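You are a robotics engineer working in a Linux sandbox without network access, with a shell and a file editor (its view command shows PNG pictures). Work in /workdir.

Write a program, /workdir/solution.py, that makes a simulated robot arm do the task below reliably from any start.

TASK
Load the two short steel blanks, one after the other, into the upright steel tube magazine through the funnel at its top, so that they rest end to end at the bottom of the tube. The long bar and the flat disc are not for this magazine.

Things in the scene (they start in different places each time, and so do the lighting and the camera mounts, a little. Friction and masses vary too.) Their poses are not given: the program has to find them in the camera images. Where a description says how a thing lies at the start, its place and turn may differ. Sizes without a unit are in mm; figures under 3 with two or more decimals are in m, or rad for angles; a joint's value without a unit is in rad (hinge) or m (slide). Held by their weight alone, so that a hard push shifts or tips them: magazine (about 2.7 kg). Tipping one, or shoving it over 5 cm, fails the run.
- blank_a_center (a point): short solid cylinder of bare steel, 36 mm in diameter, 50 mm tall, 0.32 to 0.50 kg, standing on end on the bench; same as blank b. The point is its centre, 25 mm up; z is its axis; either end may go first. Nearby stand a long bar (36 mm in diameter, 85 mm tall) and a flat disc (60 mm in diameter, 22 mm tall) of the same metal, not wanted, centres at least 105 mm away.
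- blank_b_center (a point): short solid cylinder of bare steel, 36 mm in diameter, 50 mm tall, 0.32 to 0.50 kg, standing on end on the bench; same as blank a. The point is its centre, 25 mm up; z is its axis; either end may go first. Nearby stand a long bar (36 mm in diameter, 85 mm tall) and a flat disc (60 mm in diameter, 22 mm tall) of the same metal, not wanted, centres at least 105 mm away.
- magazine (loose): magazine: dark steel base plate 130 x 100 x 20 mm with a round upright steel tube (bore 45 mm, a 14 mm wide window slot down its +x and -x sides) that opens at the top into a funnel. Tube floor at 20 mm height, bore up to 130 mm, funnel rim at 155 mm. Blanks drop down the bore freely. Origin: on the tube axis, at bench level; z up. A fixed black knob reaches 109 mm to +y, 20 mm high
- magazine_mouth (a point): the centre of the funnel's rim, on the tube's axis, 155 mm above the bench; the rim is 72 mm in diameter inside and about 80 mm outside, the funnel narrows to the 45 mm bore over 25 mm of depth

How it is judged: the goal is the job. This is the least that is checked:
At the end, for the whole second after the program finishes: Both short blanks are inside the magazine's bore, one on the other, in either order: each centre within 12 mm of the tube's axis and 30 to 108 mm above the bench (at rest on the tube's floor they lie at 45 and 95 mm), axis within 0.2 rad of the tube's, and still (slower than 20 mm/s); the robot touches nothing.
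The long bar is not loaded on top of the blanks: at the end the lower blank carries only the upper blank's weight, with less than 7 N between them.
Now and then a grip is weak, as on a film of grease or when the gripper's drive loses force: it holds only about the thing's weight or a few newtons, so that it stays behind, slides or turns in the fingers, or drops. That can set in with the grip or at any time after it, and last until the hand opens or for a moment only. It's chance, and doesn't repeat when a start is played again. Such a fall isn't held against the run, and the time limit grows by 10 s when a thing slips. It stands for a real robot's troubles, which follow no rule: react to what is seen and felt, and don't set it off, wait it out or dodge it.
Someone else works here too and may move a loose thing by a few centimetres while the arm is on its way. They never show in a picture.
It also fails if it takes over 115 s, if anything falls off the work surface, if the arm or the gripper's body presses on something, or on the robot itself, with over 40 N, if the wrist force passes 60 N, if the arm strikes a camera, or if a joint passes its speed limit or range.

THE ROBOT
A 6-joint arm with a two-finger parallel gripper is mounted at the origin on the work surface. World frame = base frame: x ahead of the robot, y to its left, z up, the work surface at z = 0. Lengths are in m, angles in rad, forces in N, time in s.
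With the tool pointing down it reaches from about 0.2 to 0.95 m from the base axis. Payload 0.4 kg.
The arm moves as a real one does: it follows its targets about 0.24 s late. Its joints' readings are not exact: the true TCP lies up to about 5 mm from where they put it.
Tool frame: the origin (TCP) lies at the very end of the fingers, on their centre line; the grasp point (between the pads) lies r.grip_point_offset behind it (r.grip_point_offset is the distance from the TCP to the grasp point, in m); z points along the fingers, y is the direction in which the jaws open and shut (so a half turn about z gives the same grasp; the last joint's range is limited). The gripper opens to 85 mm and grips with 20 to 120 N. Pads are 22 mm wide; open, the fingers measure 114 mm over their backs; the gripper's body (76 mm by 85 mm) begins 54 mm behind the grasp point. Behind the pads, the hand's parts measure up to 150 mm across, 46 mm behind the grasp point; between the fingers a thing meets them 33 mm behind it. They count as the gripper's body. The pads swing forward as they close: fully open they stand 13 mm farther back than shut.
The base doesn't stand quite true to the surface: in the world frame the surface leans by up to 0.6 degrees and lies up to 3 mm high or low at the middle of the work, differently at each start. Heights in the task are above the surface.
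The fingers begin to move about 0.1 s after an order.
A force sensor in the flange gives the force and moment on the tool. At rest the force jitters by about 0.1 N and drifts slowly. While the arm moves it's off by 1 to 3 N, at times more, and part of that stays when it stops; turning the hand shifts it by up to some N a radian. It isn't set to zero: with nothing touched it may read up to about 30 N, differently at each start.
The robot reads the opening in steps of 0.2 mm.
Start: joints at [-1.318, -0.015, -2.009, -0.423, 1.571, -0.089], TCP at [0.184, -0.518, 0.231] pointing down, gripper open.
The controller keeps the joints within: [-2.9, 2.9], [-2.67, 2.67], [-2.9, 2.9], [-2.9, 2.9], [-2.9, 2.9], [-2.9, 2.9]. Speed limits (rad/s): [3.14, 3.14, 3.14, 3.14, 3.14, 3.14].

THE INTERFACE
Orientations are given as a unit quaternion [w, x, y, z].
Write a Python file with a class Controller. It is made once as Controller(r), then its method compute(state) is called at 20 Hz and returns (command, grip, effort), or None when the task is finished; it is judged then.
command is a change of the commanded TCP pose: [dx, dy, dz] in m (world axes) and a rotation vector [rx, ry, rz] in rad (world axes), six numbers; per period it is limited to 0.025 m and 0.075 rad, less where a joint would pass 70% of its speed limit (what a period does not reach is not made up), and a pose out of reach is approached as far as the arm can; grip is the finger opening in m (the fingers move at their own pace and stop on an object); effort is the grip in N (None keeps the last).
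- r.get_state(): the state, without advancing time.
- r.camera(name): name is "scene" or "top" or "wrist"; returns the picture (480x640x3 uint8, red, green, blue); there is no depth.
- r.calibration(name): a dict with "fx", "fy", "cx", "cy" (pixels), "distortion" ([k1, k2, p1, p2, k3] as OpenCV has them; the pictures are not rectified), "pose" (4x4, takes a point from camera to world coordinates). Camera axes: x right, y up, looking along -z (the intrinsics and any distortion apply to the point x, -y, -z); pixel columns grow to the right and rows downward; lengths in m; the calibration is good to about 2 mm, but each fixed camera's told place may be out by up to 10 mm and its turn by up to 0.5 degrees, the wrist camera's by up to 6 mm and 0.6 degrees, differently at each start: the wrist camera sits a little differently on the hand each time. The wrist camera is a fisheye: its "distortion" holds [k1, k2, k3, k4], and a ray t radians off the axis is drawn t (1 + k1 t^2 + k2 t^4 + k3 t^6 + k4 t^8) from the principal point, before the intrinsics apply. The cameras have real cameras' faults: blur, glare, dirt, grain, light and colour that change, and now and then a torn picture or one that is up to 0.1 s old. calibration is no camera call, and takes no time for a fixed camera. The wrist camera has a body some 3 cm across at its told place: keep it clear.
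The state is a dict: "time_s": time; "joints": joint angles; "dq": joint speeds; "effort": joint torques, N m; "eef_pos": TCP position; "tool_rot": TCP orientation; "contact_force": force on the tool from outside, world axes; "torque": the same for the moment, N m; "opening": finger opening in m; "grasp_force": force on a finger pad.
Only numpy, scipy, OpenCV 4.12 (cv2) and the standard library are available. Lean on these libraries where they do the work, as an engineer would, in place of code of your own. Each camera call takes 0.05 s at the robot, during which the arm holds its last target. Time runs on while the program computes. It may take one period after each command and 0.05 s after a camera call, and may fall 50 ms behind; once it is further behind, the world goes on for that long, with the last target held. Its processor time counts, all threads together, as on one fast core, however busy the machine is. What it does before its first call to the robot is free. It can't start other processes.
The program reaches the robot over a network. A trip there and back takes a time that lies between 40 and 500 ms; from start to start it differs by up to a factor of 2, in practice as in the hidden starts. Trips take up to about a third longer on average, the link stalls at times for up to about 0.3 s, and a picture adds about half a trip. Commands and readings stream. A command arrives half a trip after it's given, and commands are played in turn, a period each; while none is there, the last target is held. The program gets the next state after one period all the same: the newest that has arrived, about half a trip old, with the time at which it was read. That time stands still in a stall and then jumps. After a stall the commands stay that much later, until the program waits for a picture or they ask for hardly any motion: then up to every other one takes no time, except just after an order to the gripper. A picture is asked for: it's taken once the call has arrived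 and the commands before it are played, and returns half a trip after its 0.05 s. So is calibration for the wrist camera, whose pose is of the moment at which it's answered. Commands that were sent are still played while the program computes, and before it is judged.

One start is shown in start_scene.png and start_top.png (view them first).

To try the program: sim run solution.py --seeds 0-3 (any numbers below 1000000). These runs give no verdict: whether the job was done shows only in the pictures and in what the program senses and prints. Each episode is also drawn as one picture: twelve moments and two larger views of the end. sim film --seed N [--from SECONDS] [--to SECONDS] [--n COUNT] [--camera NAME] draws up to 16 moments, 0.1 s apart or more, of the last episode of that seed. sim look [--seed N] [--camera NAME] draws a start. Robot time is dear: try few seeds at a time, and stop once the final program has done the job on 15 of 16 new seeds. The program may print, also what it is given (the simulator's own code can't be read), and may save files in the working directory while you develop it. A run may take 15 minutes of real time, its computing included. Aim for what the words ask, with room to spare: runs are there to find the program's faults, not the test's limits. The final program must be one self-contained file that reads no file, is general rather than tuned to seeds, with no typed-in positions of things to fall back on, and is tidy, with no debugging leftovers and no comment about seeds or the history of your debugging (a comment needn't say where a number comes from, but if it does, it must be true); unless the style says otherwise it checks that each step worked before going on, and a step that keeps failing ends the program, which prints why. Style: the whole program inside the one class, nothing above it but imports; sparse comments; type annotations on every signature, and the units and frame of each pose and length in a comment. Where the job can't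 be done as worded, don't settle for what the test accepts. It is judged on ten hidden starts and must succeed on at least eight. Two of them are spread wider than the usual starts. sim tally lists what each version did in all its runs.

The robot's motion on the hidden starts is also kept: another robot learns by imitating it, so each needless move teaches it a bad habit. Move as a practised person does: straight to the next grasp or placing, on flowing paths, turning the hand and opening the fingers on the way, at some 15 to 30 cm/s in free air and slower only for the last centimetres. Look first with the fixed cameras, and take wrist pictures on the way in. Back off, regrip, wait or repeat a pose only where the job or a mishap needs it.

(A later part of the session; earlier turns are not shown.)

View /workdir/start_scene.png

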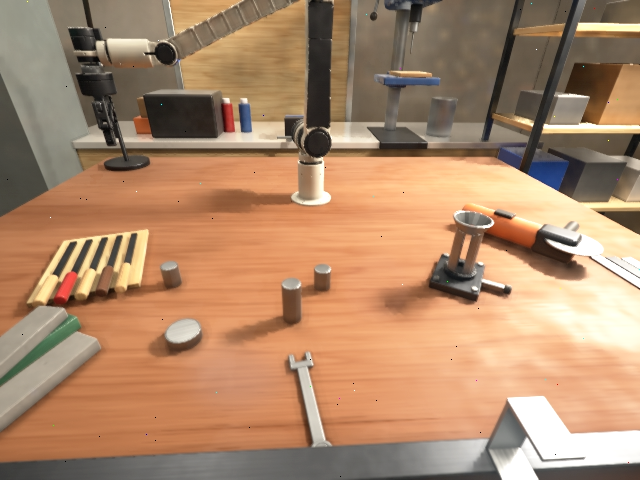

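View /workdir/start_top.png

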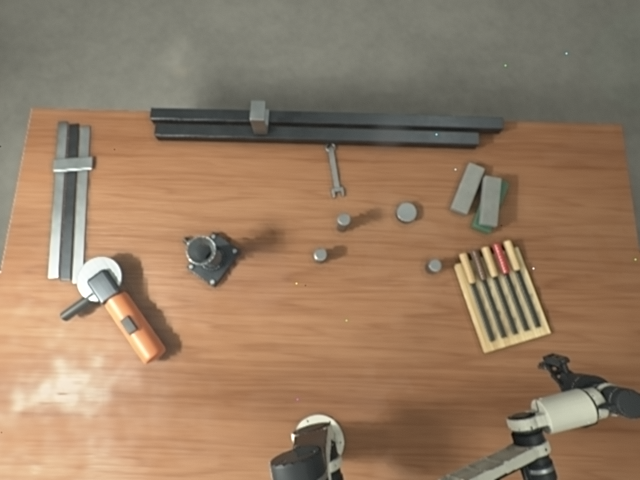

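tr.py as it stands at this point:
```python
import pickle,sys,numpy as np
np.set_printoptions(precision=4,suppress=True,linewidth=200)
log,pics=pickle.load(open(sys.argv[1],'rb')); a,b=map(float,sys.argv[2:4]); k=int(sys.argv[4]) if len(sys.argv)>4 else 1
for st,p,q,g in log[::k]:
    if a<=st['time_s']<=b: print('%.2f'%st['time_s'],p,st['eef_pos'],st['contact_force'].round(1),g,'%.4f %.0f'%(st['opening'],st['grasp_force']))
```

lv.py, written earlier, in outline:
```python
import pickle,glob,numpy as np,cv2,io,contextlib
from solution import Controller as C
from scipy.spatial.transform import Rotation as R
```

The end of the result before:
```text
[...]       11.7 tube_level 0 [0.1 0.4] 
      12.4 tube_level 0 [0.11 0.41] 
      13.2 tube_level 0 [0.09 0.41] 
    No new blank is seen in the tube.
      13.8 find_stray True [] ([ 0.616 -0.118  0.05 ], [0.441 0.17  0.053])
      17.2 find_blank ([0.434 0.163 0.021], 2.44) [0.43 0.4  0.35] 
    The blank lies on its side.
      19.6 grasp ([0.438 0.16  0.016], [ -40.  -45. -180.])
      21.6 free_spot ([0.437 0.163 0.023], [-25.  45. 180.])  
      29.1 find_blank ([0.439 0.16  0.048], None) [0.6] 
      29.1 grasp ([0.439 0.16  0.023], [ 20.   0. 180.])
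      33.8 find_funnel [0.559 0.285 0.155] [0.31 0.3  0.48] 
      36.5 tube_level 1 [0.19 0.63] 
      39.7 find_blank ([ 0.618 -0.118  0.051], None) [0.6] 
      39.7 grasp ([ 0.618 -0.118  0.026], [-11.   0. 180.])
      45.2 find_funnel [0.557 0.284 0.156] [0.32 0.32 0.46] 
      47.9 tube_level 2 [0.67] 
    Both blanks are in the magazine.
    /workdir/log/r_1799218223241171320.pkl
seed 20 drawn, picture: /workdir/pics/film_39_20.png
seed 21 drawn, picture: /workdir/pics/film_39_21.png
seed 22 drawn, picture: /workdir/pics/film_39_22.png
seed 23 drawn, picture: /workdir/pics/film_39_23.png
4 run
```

```bash
cd /workdir; python3 tr.py log/r_1799218223535631179.pkl 6.0 7.4; echo; python3 tr.py log/r_1799218223535631179.pkl 22.3 24; echo;python3 tr.py log/r_1799218223535631179.pkl 52.5 53.6; echo; python3 tr.py log/r_1799218223353353809.pkl 42.7 44.2; echo; python3 - <<'E'
import pickle,numpy as np
np.set_printoptions(precision=3,suppress=True,linewidth=200)
log,pics=pickle.load(open('log/r_1799218223292223895.pkl','rb'))
for st,p,q,g in log[::3]:
    if 17<st['time_s']<24 or 32<st['time_s']<40: print('%.2f'%st['time_s'],p,st['eef_pos'],st['joints'],np.abs(st['dq']).max().round(1),st['contact_force'].round(0),'%.3f %.0f'%(st['opening'],st['grasp_force']))
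E
sim film --seed 21 --from 17 --to 40 --n 16
```

```text
6.03 [ 0.3874 -0.2824  0.0252] [ 0.3878 -0.2819  0.0308] [ 5.4 -3.6  1.5] 0.0 0.0700 0
6.08 [ 0.3874 -0.2824  0.0252] [ 0.3876 -0.2821  0.029 ] [ 5.9 -3.1  2. ] 0.0 0.0700 0
6.13 [ 0.3874 -0.2824  0.0252] [ 0.3875 -0.2823  0.0277] [ 6.1 -3.6  2.2] 0.0 0.0695 0
6.17 [ 0.3874 -0.2824  0.0252] [ 0.3873 -0.2825  0.0271] [ 6.4 -3.5  1.7] 0.0 0.0653 0
6.17 [ 0.3874 -0.2824  0.0252] [ 0.3873 -0.2825  0.0271] [ 6.4 -3.5  1.7] 0.0 0.0653 0
6.22 [ 0.3874 -0.2824  0.0252] [ 0.3871 -0.2829  0.0264] [ 6.3 -3.6  2.6] 0.0 0.0583 0
6.33 [ 0.3874 -0.2824  0.0252] [ 0.3871 -0.2828  0.0255] [ 5.4 -3.6  2.4] 0.0 0.0407 0
6.38 [ 0.3874 -0.2824  0.0252] [ 0.387  -0.2835  0.0256] [ 0.5  0.3 15. ] 0.07 0.0346 40
6.42 [ 0.3874 -0.2824  0.0252] [ 0.3873 -0.2836  0.0258] [ 5.7 -3.2  6.3] 0.07 0.0340 61
6.48 [ 0.3874 -0.2824  0.0252] [ 0.3874 -0.2836  0.0258] [ 5.2 -3.5  6.4] 0.07 0.0340 61
6.53 [ 0.3874 -0.2824  0.0252] [ 0.3873 -0.2836  0.0257] [ 5.1 -3.7  6.9] 0.07 0.0340 61
6.58 [ 0.3874 -0.2824  0.0252] [ 0.3874 -0.2836  0.0257] [ 4.3 -3.8  7.5] 0.07 0.0340 61
6.62 [ 0.3874 -0.2824  0.0255] [ 0.3874 -0.2836  0.0258] [ 4.4 -3.6  8. ] 0.07 0.0340 61
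6.67 [ 0.3874 -0.2824  0.0265] [ 0.3874 -0.2836  0.0257] [ 4.5 -3.7  8.2] 0.07 0.0340 61
6.73 [ 0.3874 -0.2824  0.0285] [ 0.3874 -0.2836  0.0258] [ 4.2 -3.8  8.1] 0.07 0.0340 61
6.78 [ 0.3874 -0.2824  0.032 ] [ 0.3874 -0.2836  0.0258] [ 4.2 -3.7  8.2] 0.07 0.0340 61
6.83 [ 0.3874 -0.2824  0.0373] [ 0.3874 -0.2836  0.0257] [ 4.2 -3.4  8.2] 0.07 0.0340 61
6.88 [ 0.3874 -0.2824  0.0445] [ 0.3874 -0.2827  0.0251] [ 5.2 -3.3  1.3] 0.07 0.0387 0
6.93 [ 0.3874 -0.2824  0.0529] [ 0.388  -0.2817  0.0248] [ 5.5 -3.8  1.6] 0.07 0.0472 0
6.98 [ 0.3874 -0.2824  0.0617] [ 0.3882 -0.2815  0.0247] [ 5.4 -3.5  1.9] 0.07 0.0547 0
7.03 [ 0.3874 -0.2824  0.0702] [ 0.3882 -0.2814  0.0246] [ 5.3 -3.6  2.1] 0.07 0.0608 0
7.07 [ 0.3874 -0.2824  0.0779] [ 0.3882 -0.2814  0.0246] [ 5.4 -3.7  1.8] 0.07 0.0668 0
7.10 [ 0.3874 -0.2824  0.084 ] [ 0.3882 -0.2814  0.0246] [ 5.4 -3.8  2.1] 0.07 0.0697 0
7.15 [ 0.3874 -0.2824  0.0887] [ 0.3881 -0.2813  0.0245] [ 5.6 -3.8  2. ] 0.07 0.0700 0
7.22 [ 0.3874 -0.2824  0.0918] [ 0.3875 -0.281   0.0242] [ 5.6 -3.5  1.4] 0.07 0.0700 0
7.28 [ 0.3874 -0.2824  0.0938] [ 0.387  -0.281   0.0253] [ 5.5 -3.6  1.6] 0.07 0.0700 0
7.33 [ 0.3874 -0.2824  0.0948] [ 0.3864 -0.281   0.0274] [ 5.7 -3.2  0.3] 0.07 0.0700 0
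7.38 [ 0.3874 -0.2824  0.0952] [ 0.3859 -0.2808  0.0306] [ 5.7 -3.7  1. ] 0.07 0.0700 0

22.38 [ 0.5455 -0.187   0.0252] [ 0.5453 -0.1874  0.0258] [ 4.9 -4.7  1.9] 0.0 0.0619 0
22.43 [ 0.5455 -0.187   0.0252] [ 0.5453 -0.1874  0.0254] [ 4.7 -5.1  1.9] 0.0 0.0545 0
22.48 [ 0.5455 -0.187   0.0252] [ 0.5453 -0.1874  0.0252] [ 4.7 -5.   1.8] 0.0 0.0471 0
22.55 [ 0.5455 -0.187   0.0252] [ 0.5455 -0.187   0.025 ] [ 5.6 -1.2  5.7] 0.0 0.0357 5
22.59 [ 0.5455 -0.187   0.0252] [ 0.5459 -0.1874  0.0254] [ 7.5 -5.7  5.3] 0.0 0.0340 62
22.64 [ 0.5455 -0.187   0.0258] [ 0.5458 -0.1873  0.0254] [ 5.  -4.9  4.9] 0.0 0.0340 62
22.68 [ 0.5455 -0.187   0.0271] [ 0.5459 -0.1873  0.0254] [ 5.2 -4.9  4.7] 0.0 0.0340 62
22.72 [ 0.5455 -0.187   0.0298] [ 0.5459 -0.1873  0.0254] [ 5.  -4.9  4.6] 0.0 0.0340 62
22.80 [ 0.5455 -0.187   0.034 ] [ 0.5458 -0.1874  0.0254] [ 5.8 -5.5  1.9] 0.0 0.0344 50
22.85 [ 0.5455 -0.187   0.034 ] [ 0.5456 -0.1874  0.0251] [ 5.1 -5.1  2.5] 0.0 0.0349 26
22.89 [ 0.5455 -0.187   0.034 ] [ 0.5456 -0.1874  0.025 ] [ 4.9 -5.1  3.3] 0.0 0.0349 25
22.94 [ 0.5455 -0.187   0.034 ] [ 0.5456 -0.1874  0.025 ] [ 4.8 -4.8  3.5] 0.0 0.0349 24
23.00 [ 0.5455 -0.187   0.034 ] [ 0.5456 -0.1874  0.025 ] [ 4.9 -5.   3.8] 0.0 0.0349 24
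23.04 [ 0.5455 -0.187   0.034 ] [ 0.5456 -0.1875  0.025 ] [ 5.1 -4.8  3.7] 0.0 0.0349 24
23.09 [ 0.5455 -0.187   0.034 ] [ 0.5456 -0.1874  0.025 ] [ 5.5 -5.2  3.4] 0.0 0.0349 24
23.15 [ 0.5455 -0.187   0.034 ] [ 0.5455 -0.1874  0.0249] [ 5.7 -5.2  3.7] 0.0 0.0349 24
23.20 [ 0.5455 -0.187   0.034 ] [ 0.5453 -0.1873  0.0248] [ 5.8 -5.4  4.2] 0.0 0.0349 24
23.22 [ 0.5455 -0.187   0.034 ] [ 0.5452 -0.1873  0.0247] [ 6.  -5.3  4.4] 0.0 0.0349 24
23.24 [ 0.5455 -0.187   0.034 ] [ 0.5449 -0.1872  0.0246] [ 6.5 -5.6  3. ] 0.0 0.0349 24
23.29 [ 0.5455 -0.187   0.034 ] [ 0.544  -0.1869  0.0247] [ 5.3 -5.7 -0.3] 0.0 0.0349 24
23.39 [ 0.5455 -0.187   0.034 ] [ 0.5435 -0.1866  0.0268] [ 4.9 -4.8 -0.2] 0.0 0.0349 22
23.45 [ 0.5455 -0.187   0.034 ] [ 0.5436 -0.1866  0.0283] [ 4.5 -4.8 -0.6] 0.0 0.0349 21
23.50 [ 0.5455 -0.187   0.034 ] [ 0.5437 -0.1866  0.0294] [ 5.  -5.3 -0.3] 0.0 0.0349 20
23.55 [ 0.5455 -0.187   0.034 ] [ 0.5437 -0.1867  0.0302] [ 4.9 -5.1 -0.2] 0.07 0.0349 20
23.57 [ 0.5455 -0.187   0.034 ] [ 0.5438 -0.1867  0.0305] [ 4.7 -5.  -0.2] 0.07 0.0349 19
23.58 [ 0.5455 -0.187   0.034 ] [ 0.5438 -0.1866  0.0306] [ 4.8 -5.1 -0.3] 0.07 0.0349 19
23.58 [ 0.5455 -0.187   0.034 ] [ 0.5438 -0.1866  0.0306] [ 4.8 -5.1 -0.3] 0.07 0.0349 19
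23.58 [ 0.5455 -0.187   0.034 ] [ 0.5438 -0.1866  0.0306] [ 4.8 -5.1 -0.3] 0.07 0.0349 19
23.76 [ 0.5455 -0.187   0.034 ] [ 0.5439 -0.1867  0.0318] [ 5.  -4.6 -1.3] 0.07 0.0348 24
23.85 [ 0.5455 -0.187   0.034 ] [ 0.5439 -0.1867  0.0321] [ 4.8 -4.9 -1.2] 0.07 0.0348 24
23.86 [ 0.5455 -0.187   0.0344] [ 0.5439 -0.1867  0.0321] [ 5.  -4.8 -1.4] 0.07 0.0348 24
23.91 [ 0.5455 -0.187   0.0354] [ 0.5439 -0.1867  0.0322] [ 4.7 -4.7 -1.6] 0.07 0.0348 24
24.00 [ 0.5455 -0.187   0.0377] [ 0.5441 -0.1868  0.0324] [ 4.3 -4.8 -1.5] 0.07 0.0348 24

52.56 [0.3473 0.1521 0.0233] [0.347  0.1524 0.0245] [ 4.8 -9.3  1.9] 0.0 0.0675 0
52.64 [0.3473 0.1521 0.0233] [0.347  0.1525 0.0237] [ 4.4 -9.2  1.9] 0.0 0.0557 0
52.69 [0.3473 0.1521 0.0233] [0.347  0.1525 0.0234] [ 4.6 -9.4  2. ] 0.0 0.0483 0
52.74 [0.3473 0.1521 0.0233] [0.347  0.1525 0.0232] [ 4.3 -9.5  1.5] 0.0 0.0407 0
52.78 [0.3473 0.1521 0.0233] [0.3473 0.1523 0.0233] [ -2.2 -13.8  16.1] 0.07 0.0346 37
52.80 [0.3473 0.1521 0.0233] [0.3476 0.1526 0.0235] [ 8.3 -9.2  0.5] 0.07 0.0340 61
52.85 [0.3473 0.1521 0.0233] [0.3476 0.1527 0.0235] [ 4.5 -8.7  4.7] 0.07 0.0340 62
52.93 [0.3473 0.1521 0.0233] [0.3476 0.1527 0.0235] [ 4.2 -9.   7.3] 0.07 0.0340 62
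52.97 [0.3473 0.1521 0.0233] [0.3476 0.1527 0.0235] [ 4.1 -8.9  7.8] 0.07 0.0340 62
53.01 [0.3473 0.1521 0.0235] [0.3476 0.1527 0.0235] [ 3.8 -9.1  8. ] 0.07 0.0340 62
53.06 [0.3473 0.1521 0.0245] [0.3476 0.1527 0.0235] [ 3.6 -9.1  8.1] 0.07 0.0340 62
53.11 [0.3473 0.1521 0.0265] [0.3476 0.1527 0.0235] [ 3.5 -9.1  8.2] 0.07 0.0340 62
53.17 [0.3473 0.1521 0.03  ] [0.3476 0.1527 0.0234] [ 3.4 -9.1  8.3] 0.07 0.0340 62
53.22 [0.3473 0.1521 0.0354] [0.3476 0.1527 0.0234] [ 3.3 -9.   8.2] 0.07 0.0340 62
53.29 [0.3473 0.1521 0.0426] [0.3469 0.1527 0.0228] [ 4.5 -8.9  1.4] 0.07 0.0411 0
53.33 [0.3473 0.1521 0.0509] [0.3469 0.1527 0.0227] [ 4.5 -8.8  1.8] 0.07 0.0472 0
53.38 [0.3473 0.1521 0.0597] [0.3469 0.1527 0.0227] [ 4.6 -8.5  1.4] 0.07 0.0534 0
53.42 [0.3473 0.1521 0.0683] [0.3469 0.1526 0.0227] [ 4.6 -8.9  1.5] 0.07 0.0595 0
53.47 [0.3473 0.1521 0.0759] [0.3469 0.1526 0.0226] [ 4.5 -8.8  1.6] 0.07 0.0668 0
53.53 [0.3473 0.1521 0.082 ] [0.3468 0.1526 0.0226] [ 4.5 -8.8  1.4] 0.07 0.0700 0
53.58 [0.3473 0.1521 0.0867] [0.3464 0.1525 0.0223] [ 4.5 -8.8  1.2] 0.07 0.0700 0

42.71 [0.3485 0.154  0.0227] [0.3478 0.1551 0.0244] [ -0.6  -8.9 -14.1] 0.0 0.0700 0
42.77 [0.3485 0.154  0.0227] [0.3479 0.155  0.0236] [ -0.7  -9.  -14.1] 0.0 0.0643 0
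42.80 [0.3485 0.154  0.0227] [0.3479 0.1549 0.0234] [ -1.   -8.6 -13.9] 0.0 0.0606 0
42.85 [0.3485 0.154  0.0227] [0.348  0.1548 0.0231] [ -0.9  -9.  -14.2] 0.0 0.0532 0
42.93 [0.3485 0.154  0.0227] [0.3481 0.1546 0.0228] [ -0.9  -9.3 -14.6] 0.0 0.0407 0
42.97 [0.3485 0.154  0.0227] [0.3485 0.1535 0.0228] [  1.3 -14.6 -14.5] 0.0 0.0357 1
43.02 [0.3485 0.154  0.0227] [0.3491 0.1536 0.0231] [ -1.   -8.7 -10.5] 0.0 0.0340 62
43.08 [0.3485 0.154  0.0233] [0.3492 0.1536 0.0231] [ -1.2  -8.7 -10.7] 0.0 0.0340 62
43.13 [0.3485 0.154  0.0246] [0.3491 0.1537 0.0231] [  0.3  -8.2 -12.5] 0.0 0.0340 62
43.18 [0.3485 0.154  0.0272] [0.3491 0.1537 0.0231] [  0.7  -9.2 -11.2] 0.0 0.0340 62
43.23 [0.3485 0.154  0.0272] [0.3489 0.1536 0.0228] [ -0.3  -9.4 -14. ] 0.07 0.0349 23
43.28 [0.3485 0.154  0.0272] [0.3489 0.1536 0.0227] [ -0.6  -9.3 -13.2] 0.07 0.0351 17
43.33 [0.3485 0.154  0.0272] [0.3489 0.1536 0.0226] [ -0.1  -9.3 -13.1] 0.07 0.0351 16
43.38 [0.3485 0.154  0.0272] [0.3489 0.1536 0.0226] [ -0.1  -9.2 -13.1] 0.07 0.0351 16
43.43 [0.3485 0.154  0.0272] [0.3489 0.1536 0.0226] [ -0.2  -9.2 -13.2] 0.07 0.0351 16
43.48 [0.3485 0.154  0.0272] [0.3489 0.1536 0.0226] [  0.2  -9.1 -13.4] 0.07 0.0351 16
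43.52 [0.3485 0.154  0.0272] [0.3489 0.1536 0.0226] [  0.4  -9.3 -13.6] 0.07 0.0351 16
43.58 [0.3485 0.154  0.0276] [0.3487 0.1535 0.0224] [  0.7  -9.  -13. ] 0.07 0.0351 16
43.63 [0.3485 0.154  0.0287] [0.3482 0.1533 0.0223] [  0.2  -8.6 -14.9] 0.07 0.0351 16
43.66 [0.3485 0.154  0.0309] [0.3478 0.1533 0.0223] [  0.1  -9.  -15.5] 0.07 0.0351 16
43.71 [0.3485 0.154  0.0347] [0.3473 0.1534 0.0228] [ -0.7  -8.7 -14.8] 0.07 0.0387 0
43.77 [0.3485 0.154  0.0406] [0.3472 0.1536 0.0237] [ -0.9  -8.8 -14.8] 0.07 0.0472 0
43.84 [0.3485 0.154  0.0485] [0.3472 0.1538 0.0246] [ -0.6  -9.  -15. ] 0.07 0.0583 0
43.89 [0.3485 0.154  0.058 ] [0.3472 0.1539 0.0251] [ -0.5  -9.2 -15.3] 0.07 0.0655 0
43.92 [0.3485 0.154  0.0683] [0.3472 0.1539 0.0253] [ -0.5  -8.8 -15.2] 0.07 0.0693 0
43.98 [0.3485 0.154  0.0785] [0.3472 0.154  0.0256] [ -0.4  -8.6 -15.2] 0.07 0.0700 0
43.99 [0.3485 0.154  0.0882] [0.3472 0.154  0.0256] [ -0.5  -8.4 -15.3] 0.07 0.0700 0
44.04 [0.3485 0.154  0.0982] [0.3472 0.154  0.0259] [ -0.6  -8.7 -15.3] 0.07 0.0700 0
44.10 [0.3485 0.154  0.1038] [0.3471 0.154  0.0262] [ -0.2  -9.  -15.1] 0.07 0.0700 0
44.15 [0.3485 0.154  0.105 ] [0.347  0.1539 0.0267] [  0.1  -8.7 -15.5] 0.07 0.0700 0

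17.73 [0.452 0.075 0.101] [0.452 0.075 0.097] [ 0.057 -0.009 -2.392 -0.812  1.57  -1.329] 0.0 [-7.  4. -0.] 0.070 0
17.88 [0.452 0.075 0.109] [0.452 0.075 0.097] [ 0.057 -0.009 -2.392 -0.812  1.571 -1.329] 0.0 [-8.  4. -1.] 0.070 0
18.03 [0.452 0.075 0.117] [0.452 0.075 0.097] [ 0.057 -0.009 -2.392 -0.812  1.571 -1.329] 0.0 [-7.  4. -0.] 0.070 0
18.19 [0.451 0.075 0.123] [0.452 0.075 0.097] [ 0.057 -0.009 -2.392 -0.812  1.571 -1.329] 0.0 [-7.  4. -0.] 0.070 0
18.32 [0.451 0.075 0.127] [0.451 0.075 0.097] [ 0.057 -0.011 -2.392 -0.807  1.57  -1.325] 0.1 [-8.  4. -1.] 0.070 0
18.48 [0.451 0.075 0.129] [0.449 0.074 0.101] [ 0.062 -0.024 -2.386 -0.782  1.558 -1.29 ] 0.4 [-7.  4. -1.] 0.070 0
18.65 [0.45  0.075 0.131] [0.45  0.075 0.11 ] [ 0.079 -0.039 -2.364 -0.726  1.528 -1.174] 0.9 [-8.  4. -0.] 0.070 0
18.79 [0.45  0.075 0.131] [0.449 0.076 0.116] [ 0.097 -0.043 -2.334 -0.657  1.491 -1.032] 1.1 [-8.  3. -2.] 0.070 0
18.94 [0.45  0.075 0.131] [0.449 0.076 0.122] [ 0.114 -0.04  -2.292 -0.568  1.457 -0.865] 1.1 [-8.  4. -1.] 0.070 0
19.08 [0.449 0.076 0.13 ] [0.449 0.077 0.125] [ 0.125 -0.027 -2.246 -0.476  1.438 -0.71 ] 1.1 [-8.  4. -1.] 0.070 0
19.24 [0.449 0.076 0.127] [0.449 0.077 0.128] [ 0.128 -0.002 -2.189 -0.367  1.433 -0.542] 1.0 [-7.  5. -1.] 0.070 0
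19.37 [0.449 0.076 0.123] [0.448 0.078 0.129] [ 0.127  0.02  -2.147 -0.29   1.439 -0.429] 0.9 [-8.  5. -0.] 0.070 0
19.50 [0.448 0.076 0.116] [0.448 0.079 0.129] [ 0.118  0.047 -2.1   -0.207  1.459 -0.311] 0.9 [-8.  5. -0.] 0.070 0
19.68 [0.448 0.076 0.107] [0.448 0.079 0.129] [ 0.097  0.091 -2.035 -0.097  1.506 -0.155] 0.8 [-8.  4. -0.] 0.070 0
19.84 [0.448 0.076 0.096] [0.447 0.079 0.128] [ 0.07   0.129 -1.986 -0.015  1.564 -0.033] 0.7 [-7.  5.  0.] 0.070 0
19.98 [0.448 0.076 0.091] [0.447 0.078 0.125] [ 0.04   0.162 -1.951  0.046  1.62   0.065] 0.6 [-7.  5.  1.] 0.070 0
20.13 [0.448 0.076 0.09 ] [0.446 0.078 0.12 ] [ 0.005  0.194 -1.927  0.094  1.695  0.156] 0.5 [-8.  6.  0.] 0.070 0
20.29 [0.448 0.076 0.09 ] [0.446 0.077 0.113] [-0.032  0.223 -1.917  0.121  1.769  0.224] 0.5 [-13.   3.   5.] 0.070 0
20.43 [0.448 0.076 0.09 ] [0.447 0.076 0.105] [-0.057  0.245 -1.916  0.125  1.819  0.271] 0.3 [-6.  6.  0.] 0.070 0
20.60 [0.448 0.076 0.09 ] [0.448 0.076 0.096] [-0.072  0.266 -1.919  0.116  1.852  0.299] 0.1 [-7.  6.  1.] 0.070 0
20.71 [0.448 0.076 0.09 ] [0.448 0.076 0.093] [-0.076  0.272 -1.922  0.111  1.86   0.304] 0.0 [-7.  6.  1.] 0.070 0
20.87 [0.448 0.076 0.087] [0.448 0.076 0.091] [-0.078  0.276 -1.924  0.108  1.864  0.307] 0.0 [-7.  6.  1.] 0.070 0
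21.02 [0.448 0.076 0.067] [0.448 0.076 0.09 ] [-0.078  0.277 -1.924  0.107  1.866  0.308] 0.0 [-7.  7.  1.] 0.070 0
21.17 [0.448 0.076 0.044] [0.448 0.076 0.09 ] [-0.078  0.278 -1.925  0.107  1.866  0.308] 0.0 [-7.  6.  1.] 0.070 0
21.34 [0.448 0.076 0.031] [0.448 0.076 0.09 ] [-0.079  0.278 -1.925  0.106  1.866  0.308] 0.0 [-7.  6.  1.] 0.070 0
21.48 [0.448 0.076 0.022] [0.448 0.076 0.087] [-0.079  0.281 -1.927  0.1    1.866  0.308] 0.1 [-7.  6.  1.] 0.070 0
21.63 [0.448 0.076 0.014] [0.448 0.076 0.075] [-0.079  0.301 -1.936  0.071  1.866  0.308] 0.3 [-8.  6.  2.] 0.070 0
21.79 [0.448 0.076 0.01 ] [0.448 0.076 0.055] [-0.079  0.335 -1.951  0.024  1.866  0.308] 0.3 [-8.  6.  1.] 0.070 0
21.95 [0.448 0.076 0.01 ] [0.448 0.076 0.039] [-0.079  0.364 -1.961 -0.015  1.866  0.308] 0.2 [-7.  6. -0.] 0.070 0
22.09 [0.448 0.076 0.01 ] [0.448 0.076 0.028] [-0.079  0.383 -1.967 -0.04   1.866  0.308] 0.2 [-7.  5.  1.] 0.070 0
22.22 [0.448 0.076 0.01 ] [0.448 0.076 0.021] [-0.079  0.397 -1.97  -0.057  1.866  0.312] 0.1 [-9.  6. 10.] 0.070 6
22.32 [0.448 0.076 0.01 ] [0.45  0.078 0.019] [-0.078  0.402 -1.969 -0.065  1.875  0.315] 0.1 [-12.   8.  29.] 0.070 14
22.53 [0.448 0.076 0.011] [0.452 0.077 0.016] [-0.078  0.409 -1.969 -0.077  1.869  0.316] 0.3 [-10.   5.  33.] 0.061 16
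22.68 [0.448 0.076 0.017] [0.452 0.078 0.013] [-0.077  0.414 -1.97  -0.085  1.872  0.311] 0.1 [-5.  6.  7.] 0.038 3
22.82 [0.448 0.076 0.038] [0.452 0.077 0.013] [-0.079  0.414 -1.971 -0.085  1.874  0.31 ] 0.1 [-7.  6. 10.] 0.035 13
22.95 [0.448 0.076 0.063] [0.448 0.077 0.01 ] [-0.078  0.418 -1.975 -0.085  1.866  0.31 ] 0.0 [-8.  6.  0.] 0.053 0
23.15 [0.448 0.076 0.077] [0.448 0.077 0.01 ] [-0.078  0.419 -1.975 -0.085  1.866  0.309] 0.0 [-7.  6.  1.] 0.070 0
23.30 [0.448 0.076 0.08 ] [0.446 0.076 0.012] [-0.08   0.414 -1.976 -0.074  1.867  0.308] 0.1 [-7.  6. -0.] 0.070 0
23.44 [0.448 0.076 0.08 ] [0.445 0.076 0.024] [-0.08   0.389 -1.971 -0.044  1.866  0.308] 0.3 [-7.  7. -0.] 0.070 0
23.56 [0.448 0.076 0.084] [0.447 0.076 0.041] [-0.08   0.359 -1.961 -0.008  1.866  0.308] 0.3 [-7.  6.  0.] 0.070 0
23.72 [0.448 0.076 0.099] [0.447 0.076 0.061] [-0.08   0.324 -1.947  0.04   1.866  0.308] 0.2 [-7.  6.  1.] 0.070 0
23.90 [0.448 0.076 0.116] [0.448 0.076 0.074] [-0.08   0.302 -1.938  0.07   1.866  0.308] 0.1 [-7.  6.  0.] 0.070 0
32.02 [0.45  0.077 0.01 ] [0.451 0.077 0.01 ] [-0.078  0.422 -1.968 -0.082  1.87   0.31 ] 0.0 [-7.  5.  7.] 0.034 64
32.16 [0.45  0.077 0.014] [0.451 0.077 0.01 ] [-0.078  0.422 -1.968 -0.081  1.87   0.31 ] 0.0 [-7.  5.  8.] 0.034 64
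32.31 [0.45  0.077 0.03 ] [0.451 0.077 0.01 ] [-0.078  0.422 -1.968 -0.081  1.87   0.31 ] 0.0 [-7.  5.  8.] 0.034 64
32.47 [0.449 0.078 0.049] [0.451 0.077 0.01 ] [-0.078  0.422 -1.968 -0.081  1.87   0.31 ] 0.0 [-7.  5.  8.] 0.034 64
32.61 [0.446 0.081 0.06 ] [0.451 0.077 0.01 ] [-0.078  0.422 -1.968 -0.081  1.87   0.31 ] 0.0 [-7.  5.  8.] 0.034 64
32.77 [0.442 0.085 0.068] [0.45  0.076 0.011] [-0.077  0.421 -1.969 -0.08   1.865  0.31 ] 0.1 [-7.  5. -4.] 0.034 63
32.92 [0.437 0.089 0.073] [0.448 0.076 0.02 ] [-0.078  0.391 -1.982 -0.08   1.865  0.324] 0.3 [-8.  6. -5.] 0.034 63
33.07 [0.431 0.094 0.077] [0.448 0.076 0.035] [-0.076  0.326 -2.027 -0.135  1.862  0.37 ] 0.6 [-7.  6. -5.] 0.034 63
33.22 [0.425 0.1   0.081] [0.447 0.078 0.048] [-0.066  0.239 -2.11  -0.256  1.846  0.457] 1.0 [-6.  6. -4.] 0.034 63
33.33 [0.418 0.107 0.083] [0.445 0.08  0.055] [-0.05   0.178 -2.18  -0.368  1.823  0.538] 1.1 [-7.  6. -5.] 0.034 63
33.52 [0.41  0.115 0.085] [0.439 0.085 0.065] [-0.003  0.084 -2.306 -0.591  1.746  0.707] 1.1 [-7.  5. -4.] 0.034 63
33.65 [0.401 0.123 0.085] [0.435 0.089 0.069] [ 0.041  0.044 -2.374 -0.723  1.675  0.822] 1.0 [-5.  5. -5.] 0.034 63
33.76 [0.393 0.13  0.084] [0.43  0.093 0.071] [ 0.088  0.021 -2.424 -0.826  1.598  0.924] 1.0 [-5.  5. -5.] 0.034 63
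33.91 [0.388 0.135 0.081] [0.423 0.1   0.075] [ 0.166  0.006 -2.478 -0.939  1.477  1.071] 1.0 [-5.  6. -5.] 0.034 63
34.08 [0.387 0.136 0.078] [0.414 0.109 0.078] [ 0.273  0.006 -2.515 -1.012  1.304  1.253] 1.1 [-5.  4. -5.] 0.034 63
34.27 [0.387 0.136 0.077] [0.404 0.118 0.081] [ 0.39   0.02  -2.524 -1.002  1.117  1.459] 1.2 [-4.  3. -5.] 0.034 63
34.39 [0.387 0.136 0.077] [0.395 0.123 0.079] [ 0.46   0.033 -2.52  -0.942  1.006  1.6  ] 1.1 [-5.  3. -6.] 0.034 63
34.57 [0.387 0.136 0.069] [0.388 0.13  0.078] [ 0.532  0.052 -2.498 -0.841  0.897  1.763] 0.7 [-4.  3. -4.] 0.034 63
34.70 [0.387 0.136 0.05 ] [0.384 0.134 0.076] [ 0.561  0.066 -2.485 -0.791  0.853  1.837] 0.4 [-4.  3. -5.] 0.034 63
34.88 [0.387 0.136 0.038] [0.384 0.135 0.075] [ 0.576  0.077 -2.477 -0.767  0.826  1.876] 0.1 [-5.  3. -5.] 0.034 63
35.02 [0.387 0.136 0.029] [0.385 0.136 0.076] [ 0.579  0.082 -2.473 -0.762  0.817  1.886] 0.0 [-5.  3. -4.] 0.034 63
35.16 [0.387 0.136 0.02 ] [0.386 0.136 0.073] [ 0.579  0.095 -2.472 -0.772  0.814  1.889] 0.2 [-4.  3. -4.] 0.034 63
35.32 [0.387 0.136 0.017] [0.388 0.137 0.061] [ 0.58   0.138 -2.472 -0.819  0.813  1.89 ] 0.3 [-5.  3. -4.] 0.034 63
35.43 [0.387 0.136 0.017] [0.388 0.137 0.05 ] [ 0.58   0.176 -2.474 -0.859  0.813  1.89 ] 0.3 [-5.  3. -4.] 0.034 63
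35.61 [0.387 0.136 0.017] [0.388 0.137 0.037] [ 0.579  0.224 -2.478 -0.91   0.812  1.89 ] 0.3 [-4.  3. -4.] 0.034 63
35.77 [0.387 0.136 0.017] [0.387 0.136 0.027] [ 0.58   0.259 -2.481 -0.947  0.812  1.89 ] 0.2 [-5.  3. -5.] 0.034 63
35.91 [0.387 0.136 0.017] [0.388 0.136 0.021] [ 0.58   0.28  -2.482 -0.969  0.808  1.885] 0.1 [-6.  3.  2.] 0.034 63
36.04 [0.387 0.136 0.017] [0.389 0.135 0.021] [ 0.58   0.288 -2.481 -0.981  0.798  1.886] 0.1 [-8.  3. 11.] 0.034 64
36.19 [0.387 0.136 0.018] [0.39  0.135 0.021] [ 0.58   0.29  -2.481 -0.986  0.796  1.886] 0.0 [-9.  3. 14.] 0.034 64
36.36 [0.387 0.136 0.024] [0.388 0.135 0.018] [ 0.577  0.294 -2.482 -0.987  0.809  1.892] 0.0 [-4.  3.  1.] 0.050 0
36.49 [0.387 0.136 0.044] [0.387 0.136 0.017] [ 0.58   0.295 -2.482 -0.986  0.81   1.891] 0.0 [-4.  3. -0.] 0.069 0
36.65 [0.387 0.136 0.066] [0.387 0.136 0.017] [ 0.581  0.295 -2.482 -0.985  0.811  1.891] 0.0 [-4.  4.  1.] 0.070 0
36.82 [0.387 0.136 0.076] [0.387 0.136 0.017] [ 0.581  0.295 -2.482 -0.983  0.811  1.89 ] 0.0 [-4.  3.  1.] 0.070 0
36.97 [0.387 0.136 0.077] [0.386 0.136 0.018] [ 0.581  0.287 -2.482 -0.973  0.811  1.89 ] 0.1 [-4.  3. -0.] 0.070 0
37.12 [0.387 0.136 0.078] [0.386 0.136 0.029] [ 0.581  0.249 -2.483 -0.935  0.811  1.89 ] 0.4 [-4.  3. -1.] 0.070 0
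37.23 [0.387 0.136 0.081] [0.385 0.136 0.041] [ 0.581  0.204 -2.483 -0.889  0.811  1.89 ] 0.5 [-5.  4. -0.] 0.070 0
37.39 [0.387 0.136 0.086] [0.385 0.135 0.059] [ 0.581  0.138 -2.479 -0.819  0.811  1.89 ] 0.3 [-4.  3.  0.] 0.070 0
37.57 [0.387 0.136 0.091] [0.385 0.136 0.071] [ 0.581  0.1   -2.475 -0.778  0.811  1.89 ] 0.1 [-4.  3. -0.] 0.070 0
37.72 [0.387 0.136 0.095] [0.386 0.136 0.075] [ 0.581  0.088 -2.472 -0.764  0.811  1.889] 0.1 [-4.  3. -1.] 0.070 0
37.86 [0.387 0.136 0.098] [0.387 0.136 0.078] [ 0.579  0.078 -2.473 -0.769  0.814  1.872] 0.3 [-4.  3. -1.] 0.070 0
38.00 [0.387 0.136 0.101] [0.388 0.137 0.083] [ 0.574  0.063 -2.492 -0.826  0.827  1.802] 0.7 [-4.  3. -0.] 0.070 0
38.13 [0.387 0.136 0.103] [0.388 0.137 0.086] [ 0.565  0.05  -2.521 -0.91   0.85   1.703] 0.9 [-4.  3. -1.] 0.070 0
38.31 [0.387 0.136 0.104] [0.388 0.137 0.09 ] [ 0.538  0.034 -2.57  -1.068  0.915  1.503] 1.3 [-4.  4. -1.] 0.070 0
38.46 [0.387 0.136 0.105] [0.388 0.136 0.094] [ 0.5    0.019 -2.61  -1.196  1.001  1.299] 1.4 [-5.  4. -1.] 0.070 0
38.58 [0.387 0.136 0.105] [0.388 0.136 0.096] [ 0.46   0.001 -2.634 -1.268  1.087  1.128] 1.3 [-4.  5. -1.] 0.070 0
38.77 [0.387 0.136 0.105] [0.388 0.136 0.1  ] [ 0.393 -0.039 -2.654 -1.304  1.226  0.874] 1.3 [-5.  5. -2.] 0.070 0
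38.92 [0.387 0.136 0.102] [0.388 0.136 0.102] [ 0.344 -0.075 -2.655 -1.276  1.325  0.694] 1.2 [-5.  5. -1.] 0.070 0
39.02 [0.387 0.136 0.099] [0.386 0.135 0.102] [ 0.309 -0.102 -2.65  -1.226  1.393  0.561] 1.2 [-6.  6. -1.] 0.070 0
39.17 [0.387 0.136 0.097] [0.386 0.135 0.103] [ 0.269 -0.133 -2.628 -1.131  1.471  0.382] 1.2 [-6.  6. -1.] 0.070 0
39.29 [0.387 0.136 0.097] [0.387 0.135 0.103] [ 0.244 -0.15  -2.603 -1.046  1.515  0.249] 1.1 [-6.  5. -1.] 0.070 0
39.51 [0.387 0.136 0.097] [0.387 0.134 0.102] [ 0.22  -0.159 -2.553 -0.903  1.558  0.043] 0.8 [-7.  6. -1.] 0.070 0
picture: /workdir/pics/part_0_21.png
```

View /workdir/pics/part_0_21.png

```bash
cd /workdir; python3 - <<'E'
from lv import *
from scipy.spatial.transform import Rotation
f='log/r_1799218223292223895.pkl'
log,pics=pickle.load(open(f,'rb'))
dq=[(round(l[0]['time_s'],2),np.abs(l[0]['dq']).max().round(1),np.abs(l[0]['dq']).argmax()) for l in log if np.abs(l[0]['dq']).max()>1.5]; print(dq)
rows=[]
F=C.fit
for f in sorted(glob.glob('log/r_*')):
  log,pics=pickle.load(open(f,'rb'))
  for im,cal,st in views(f):
    if abs(st['eef_pos'][2]-.1)>.02: continue
    c.bench_z=-.002; g=st['eef_pos']-[0,0,.05]; res=c.find_blank((im,cal),g)
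    if res is None or res[1] is None: continue
    rec=[]
    def G(s,image,cal,edges,sp):
        o=F(s,image,cal,edges,sp); rec.append((o[1],edges[0]+o[0])); return o
    C.fit=G; c.fit_lying(c.greyness(im),cal,res[0]); C.fit=F
    P=max(rec[-9:],key=lambda x:x[0])[1]; uv=c.project(cal,P); x,y=(uv.mean(0)-35).astype(int)
    a=cv2.resize(im[y:y+70,x:x+70,::-1],(350,350),interpolation=cv2.INTER_CUBIC); b=cv2.cvtColor(np.uint8(cv2.resize(c.greyness(im)[y:y+70,x:x+70],(350,350))*255),cv2.COLOR_GRAY2BGR)
    for t in(a,b):
        for q in (uv-[x,y]+.5)*5: cv2.circle(t,np.int32(q),1,(0,255,0),-1)
    rows.append(np.vstack([a,b]))
cv2.imwrite('z.png',np.hstack(rows))
E
```

View /workdir/z.png

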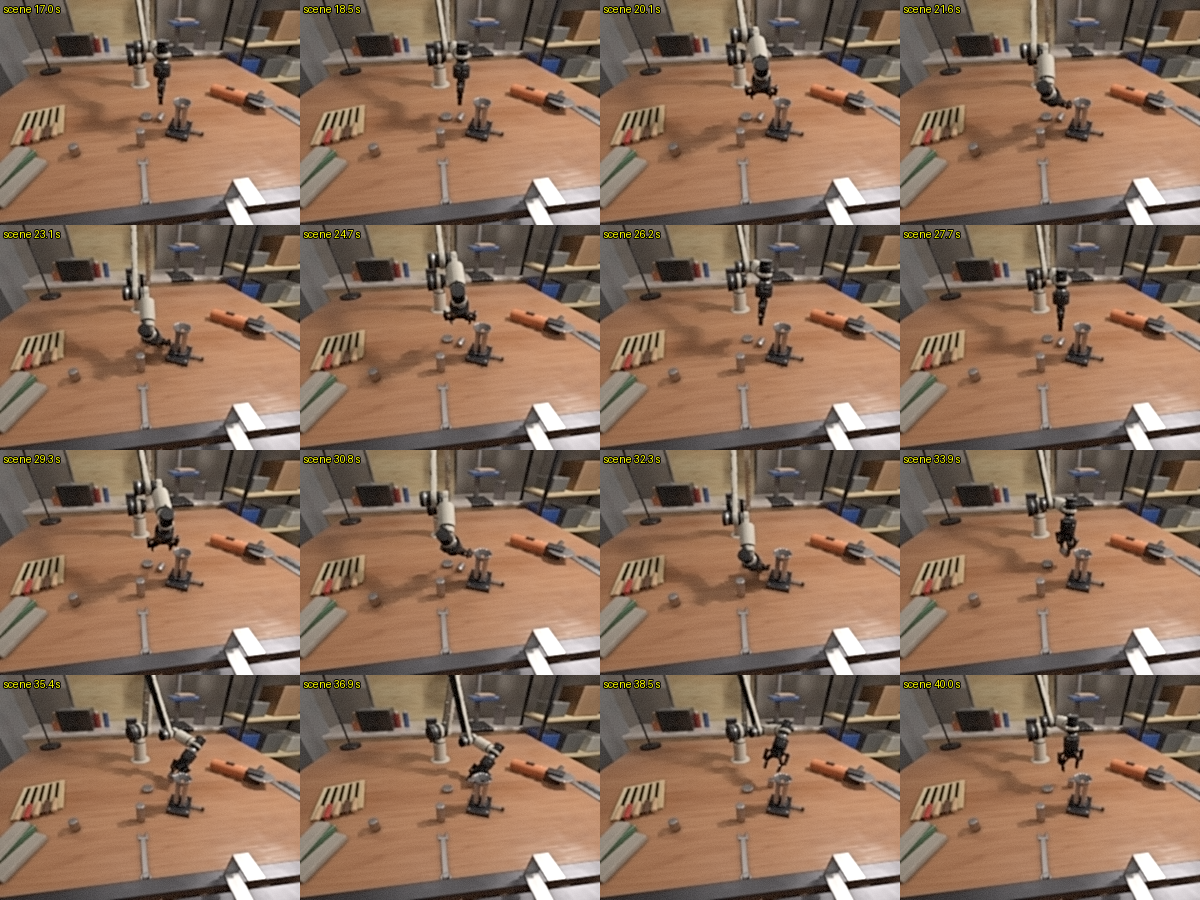

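```text
[]
```

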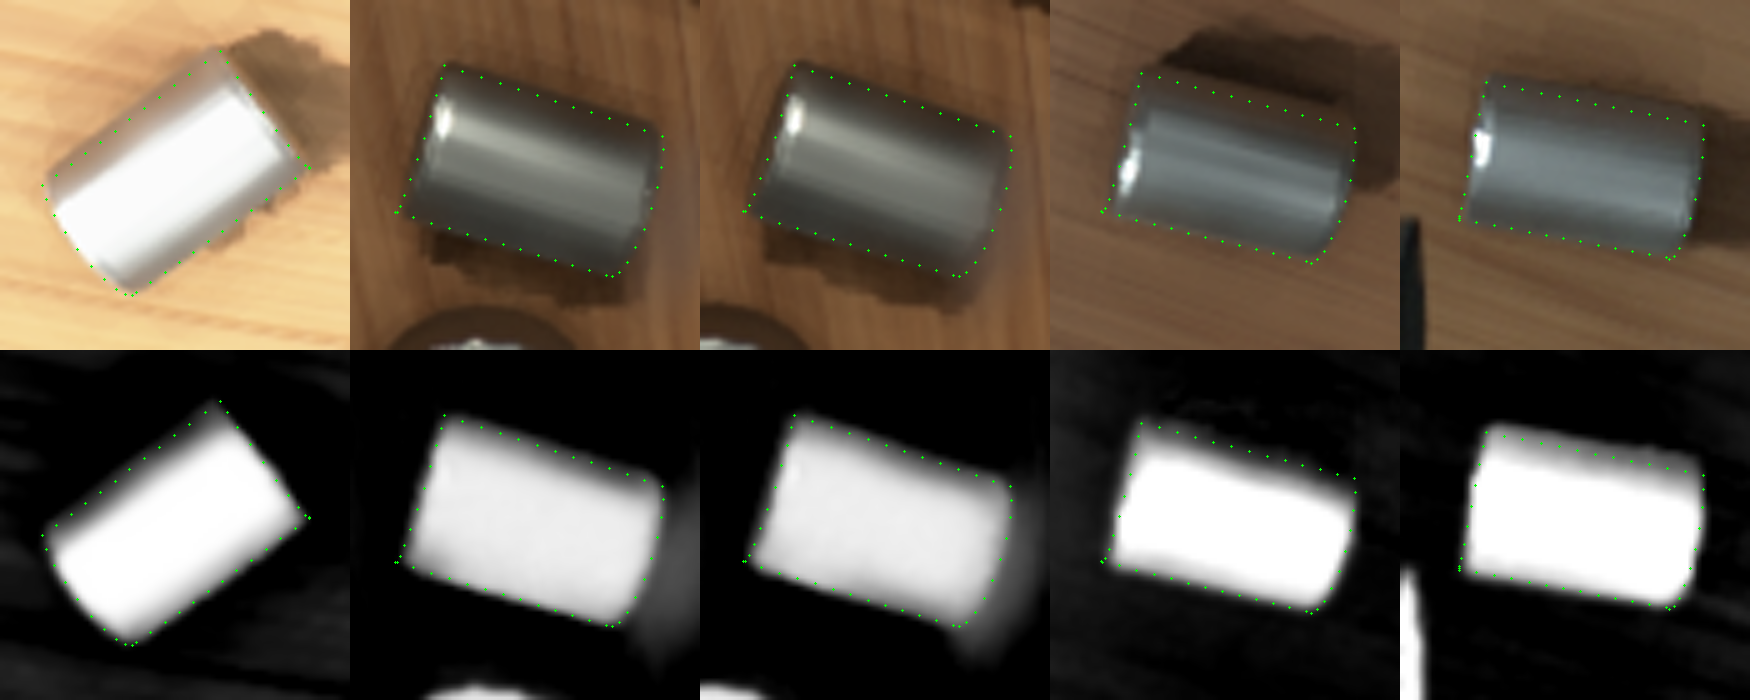

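```bash
cd /workdir; python3 - <<'E'
from lv import *
np.set_printoptions(precision=3)
class Rb:
    def __init__(s,p): s.p=p
    def camera(s,n): return [x for x in s.p if x[0]==n][0][1]
    def calibration(s,n): return [x for x in s.p if x[0]==n][0][3]
f='log/r_1799218223292223895.pkl'
log,pics=pickle.load(open(f,'rb')); c.r=Rb(pics); c.survey(); c.wrist=pics[-1][3]; c.blanks=[]; c.parts['funnel']=np.array([.544,.151,.154]); print(c.parts)
for st,*_ in log:
    if 19.9<st['time_s']<20.7 or 22<st['time_s']<22.4:
        r=R.from_quat([st['tool_rot']],scalar_first=True); p=st['eef_pos']
        loc=r[0].inv().apply(c.parts['funnel']-p)
        print('%.2f'%st['time_s'],c.clearance(p[None],r),st['contact_force'].round(0),st['torque'].round(1),loc,st['dq'].round(1))
V=views(f)
for im,cal,st in V:
    if 17<st['time_s']<28: print(c.fit_circle(c.greyness(im),cal,c.parts['disc'],.03,.02),c.fit_circle(c.greyness(im),cal,c.parts['bar'],.018,.02)); cv2.imwrite('z.png',im[...,::-1])
E
```

View /workdir/z.png

```text
{'funnel': array([0.544, 0.151, 0.154]), 'disc': array([0.434, 0.014, 0.022]), 'bar': array([ 0.614, -0.026,  0.085])}
19.93 [0.021] [-8.  6.  0.] [-0.2 -0.6  0.1] [ 0.068 -0.072 -0.076] [-0.2  0.2  0.2  0.4  0.4  0.7]
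19.98 [0.018] [-7.  5.  1.] [-0.3 -0.6  0.1] [ 0.062 -0.077 -0.076] [-0.2  0.2  0.2  0.4  0.5  0.6]
20.04 [0.014] [-7.  5.  0.] [-0.2 -0.6  0.1] [ 0.056 -0.083 -0.076] [-0.2  0.2  0.2  0.3  0.5  0.6]
20.09 [0.011] [-7.  7.  0.] [-0.3 -0.7  0.1] [ 0.05  -0.087 -0.076] [-0.2  0.2  0.1  0.3  0.5  0.6]
20.13 [0.009] [-8.  6.  0.] [-0.3 -0.6  0.1] [ 0.045 -0.091 -0.076] [-0.2  0.2  0.1  0.2  0.5  0.5]
20.18 [0.006] [-7.  6.  1.] [-0.3 -0.7  0.1] [ 0.038 -0.095 -0.076] [-0.2  0.2  0.1  0.2  0.5  0.5]
20.23 [0.003] [-8.  6.  1.] [-0.3 -0.7  0.1] [ 0.032 -0.098 -0.076] [-0.2  0.2  0.1  0.1  0.5  0.5]
20.29 [0.] [-13.   3.   5.] [-0.1  0.1  0.8] [ 0.025 -0.102 -0.076] [-0.3  0.2  0.   0.2  0.5  0.1]
20.33 [-0.001] [-6.  4.  0.] [-0.6 -0.7  0.4] [ 0.02  -0.105 -0.075] [-0.2  0.2  0.   0.   0.5 -0.1]
20.38 [-0.003] [-9.  5.  2.] [-0.5 -0.4  0.4] [ 0.015 -0.107 -0.075] [-0.2  0.2 -0.   0.   0.3  0.3]
20.43 [-0.004] [-6.  6.  0.] [-0.4 -0.7  0.1] [ 0.01  -0.108 -0.075] [-0.1  0.1 -0.   0.   0.3  0.2]
20.48 [-0.004] [-7.  6.  0.] [-0.4 -0.7  0.2] [ 0.004 -0.109 -0.075] [-0.1  0.1  0.  -0.1  0.2  0.2]
20.53 [-0.004] [-7.  6.  1.] [-0.4 -0.7  0.2] [ 0.    -0.11  -0.075] [-0.1  0.1 -0.  -0.1  0.2  0.1]
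20.60 [-0.003] [-7.  6.  1.] [-0.4 -0.7  0.2] [-0.004 -0.111 -0.076] [-0.   0.1 -0.  -0.1  0.1  0.1]
20.65 [-0.003] [-7.  7.  0.] [-0.5 -0.7  0.2] [-0.006 -0.111 -0.077] [-0.   0.1 -0.  -0.   0.1  0.1]
20.66 [-0.003] [-7.  6.  0.] [-0.4 -0.7  0.2] [-0.006 -0.111 -0.077] [-0.   0.1 -0.  -0.   0.1  0. ]
22.04 [-0.009] [-7.  6.  0.] [-0.4 -0.7  0.2] [-0.052 -0.112 -0.121] [-0.   0.1 -0.  -0.2 -0.  -0. ]
22.09 [-0.01] [-7.  5.  1.] [-0.4 -0.7  0.2] [-0.055 -0.112 -0.123] [ 0.   0.1 -0.  -0.2  0.   0. ]
22.12 [-0.01] [-8.  6.  1.] [-0.4 -0.7  0.2] [-0.056 -0.112 -0.125] [ 0.   0.1 -0.  -0.1  0.   0. ]
22.18 [-0.01] [-7.  6.  0.] [-0.4 -0.7  0.2] [-0.058 -0.112 -0.127] [ 0.   0.1 -0.  -0.1 -0.   0. ]
22.22 [-0.01] [-9.  6. 10.] [-0.3  0.8  0.2] [-0.06  -0.112 -0.128] [-0.   0.1  0.  -0.1  0.   0.1]
22.27 [-0.01] [-12.   6.  23.] [0.1 2.8 0.3] [-0.061 -0.111 -0.128] [ 0.   0.   0.  -0.1  0.1  0. ]
22.32 [-0.01] [-12.   8.  29.] [0.5 3.5 0. ] [-0.062 -0.11  -0.128] [ 0.   0.   0.  -0.1  0.1  0. ]
22.32 [-0.01] [-12.   8.  29.] [0.5 3.5 0. ] [-0.062 -0.11  -0.128] [ 0.   0.   0.  -0.1  0.1  0. ]
22.37 [-0.009] [-11.   9.  31.] [ 0.8  3.6 -0.2] [-0.062 -0.109 -0.128] [ 0.1  0.   0.  -0.1  0.  -0. ]
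(array([0.43 , 0.005, 0.018]), 0.5904207825660706) (array([ 0.59 , -0.009,  0.102]), 0.3275620639324188)
(array([0.406, 0.021, 0.032]), 0.4203766882419586) (array([ 0.586, -0.007,  0.105]), 0.316887229681015)
```

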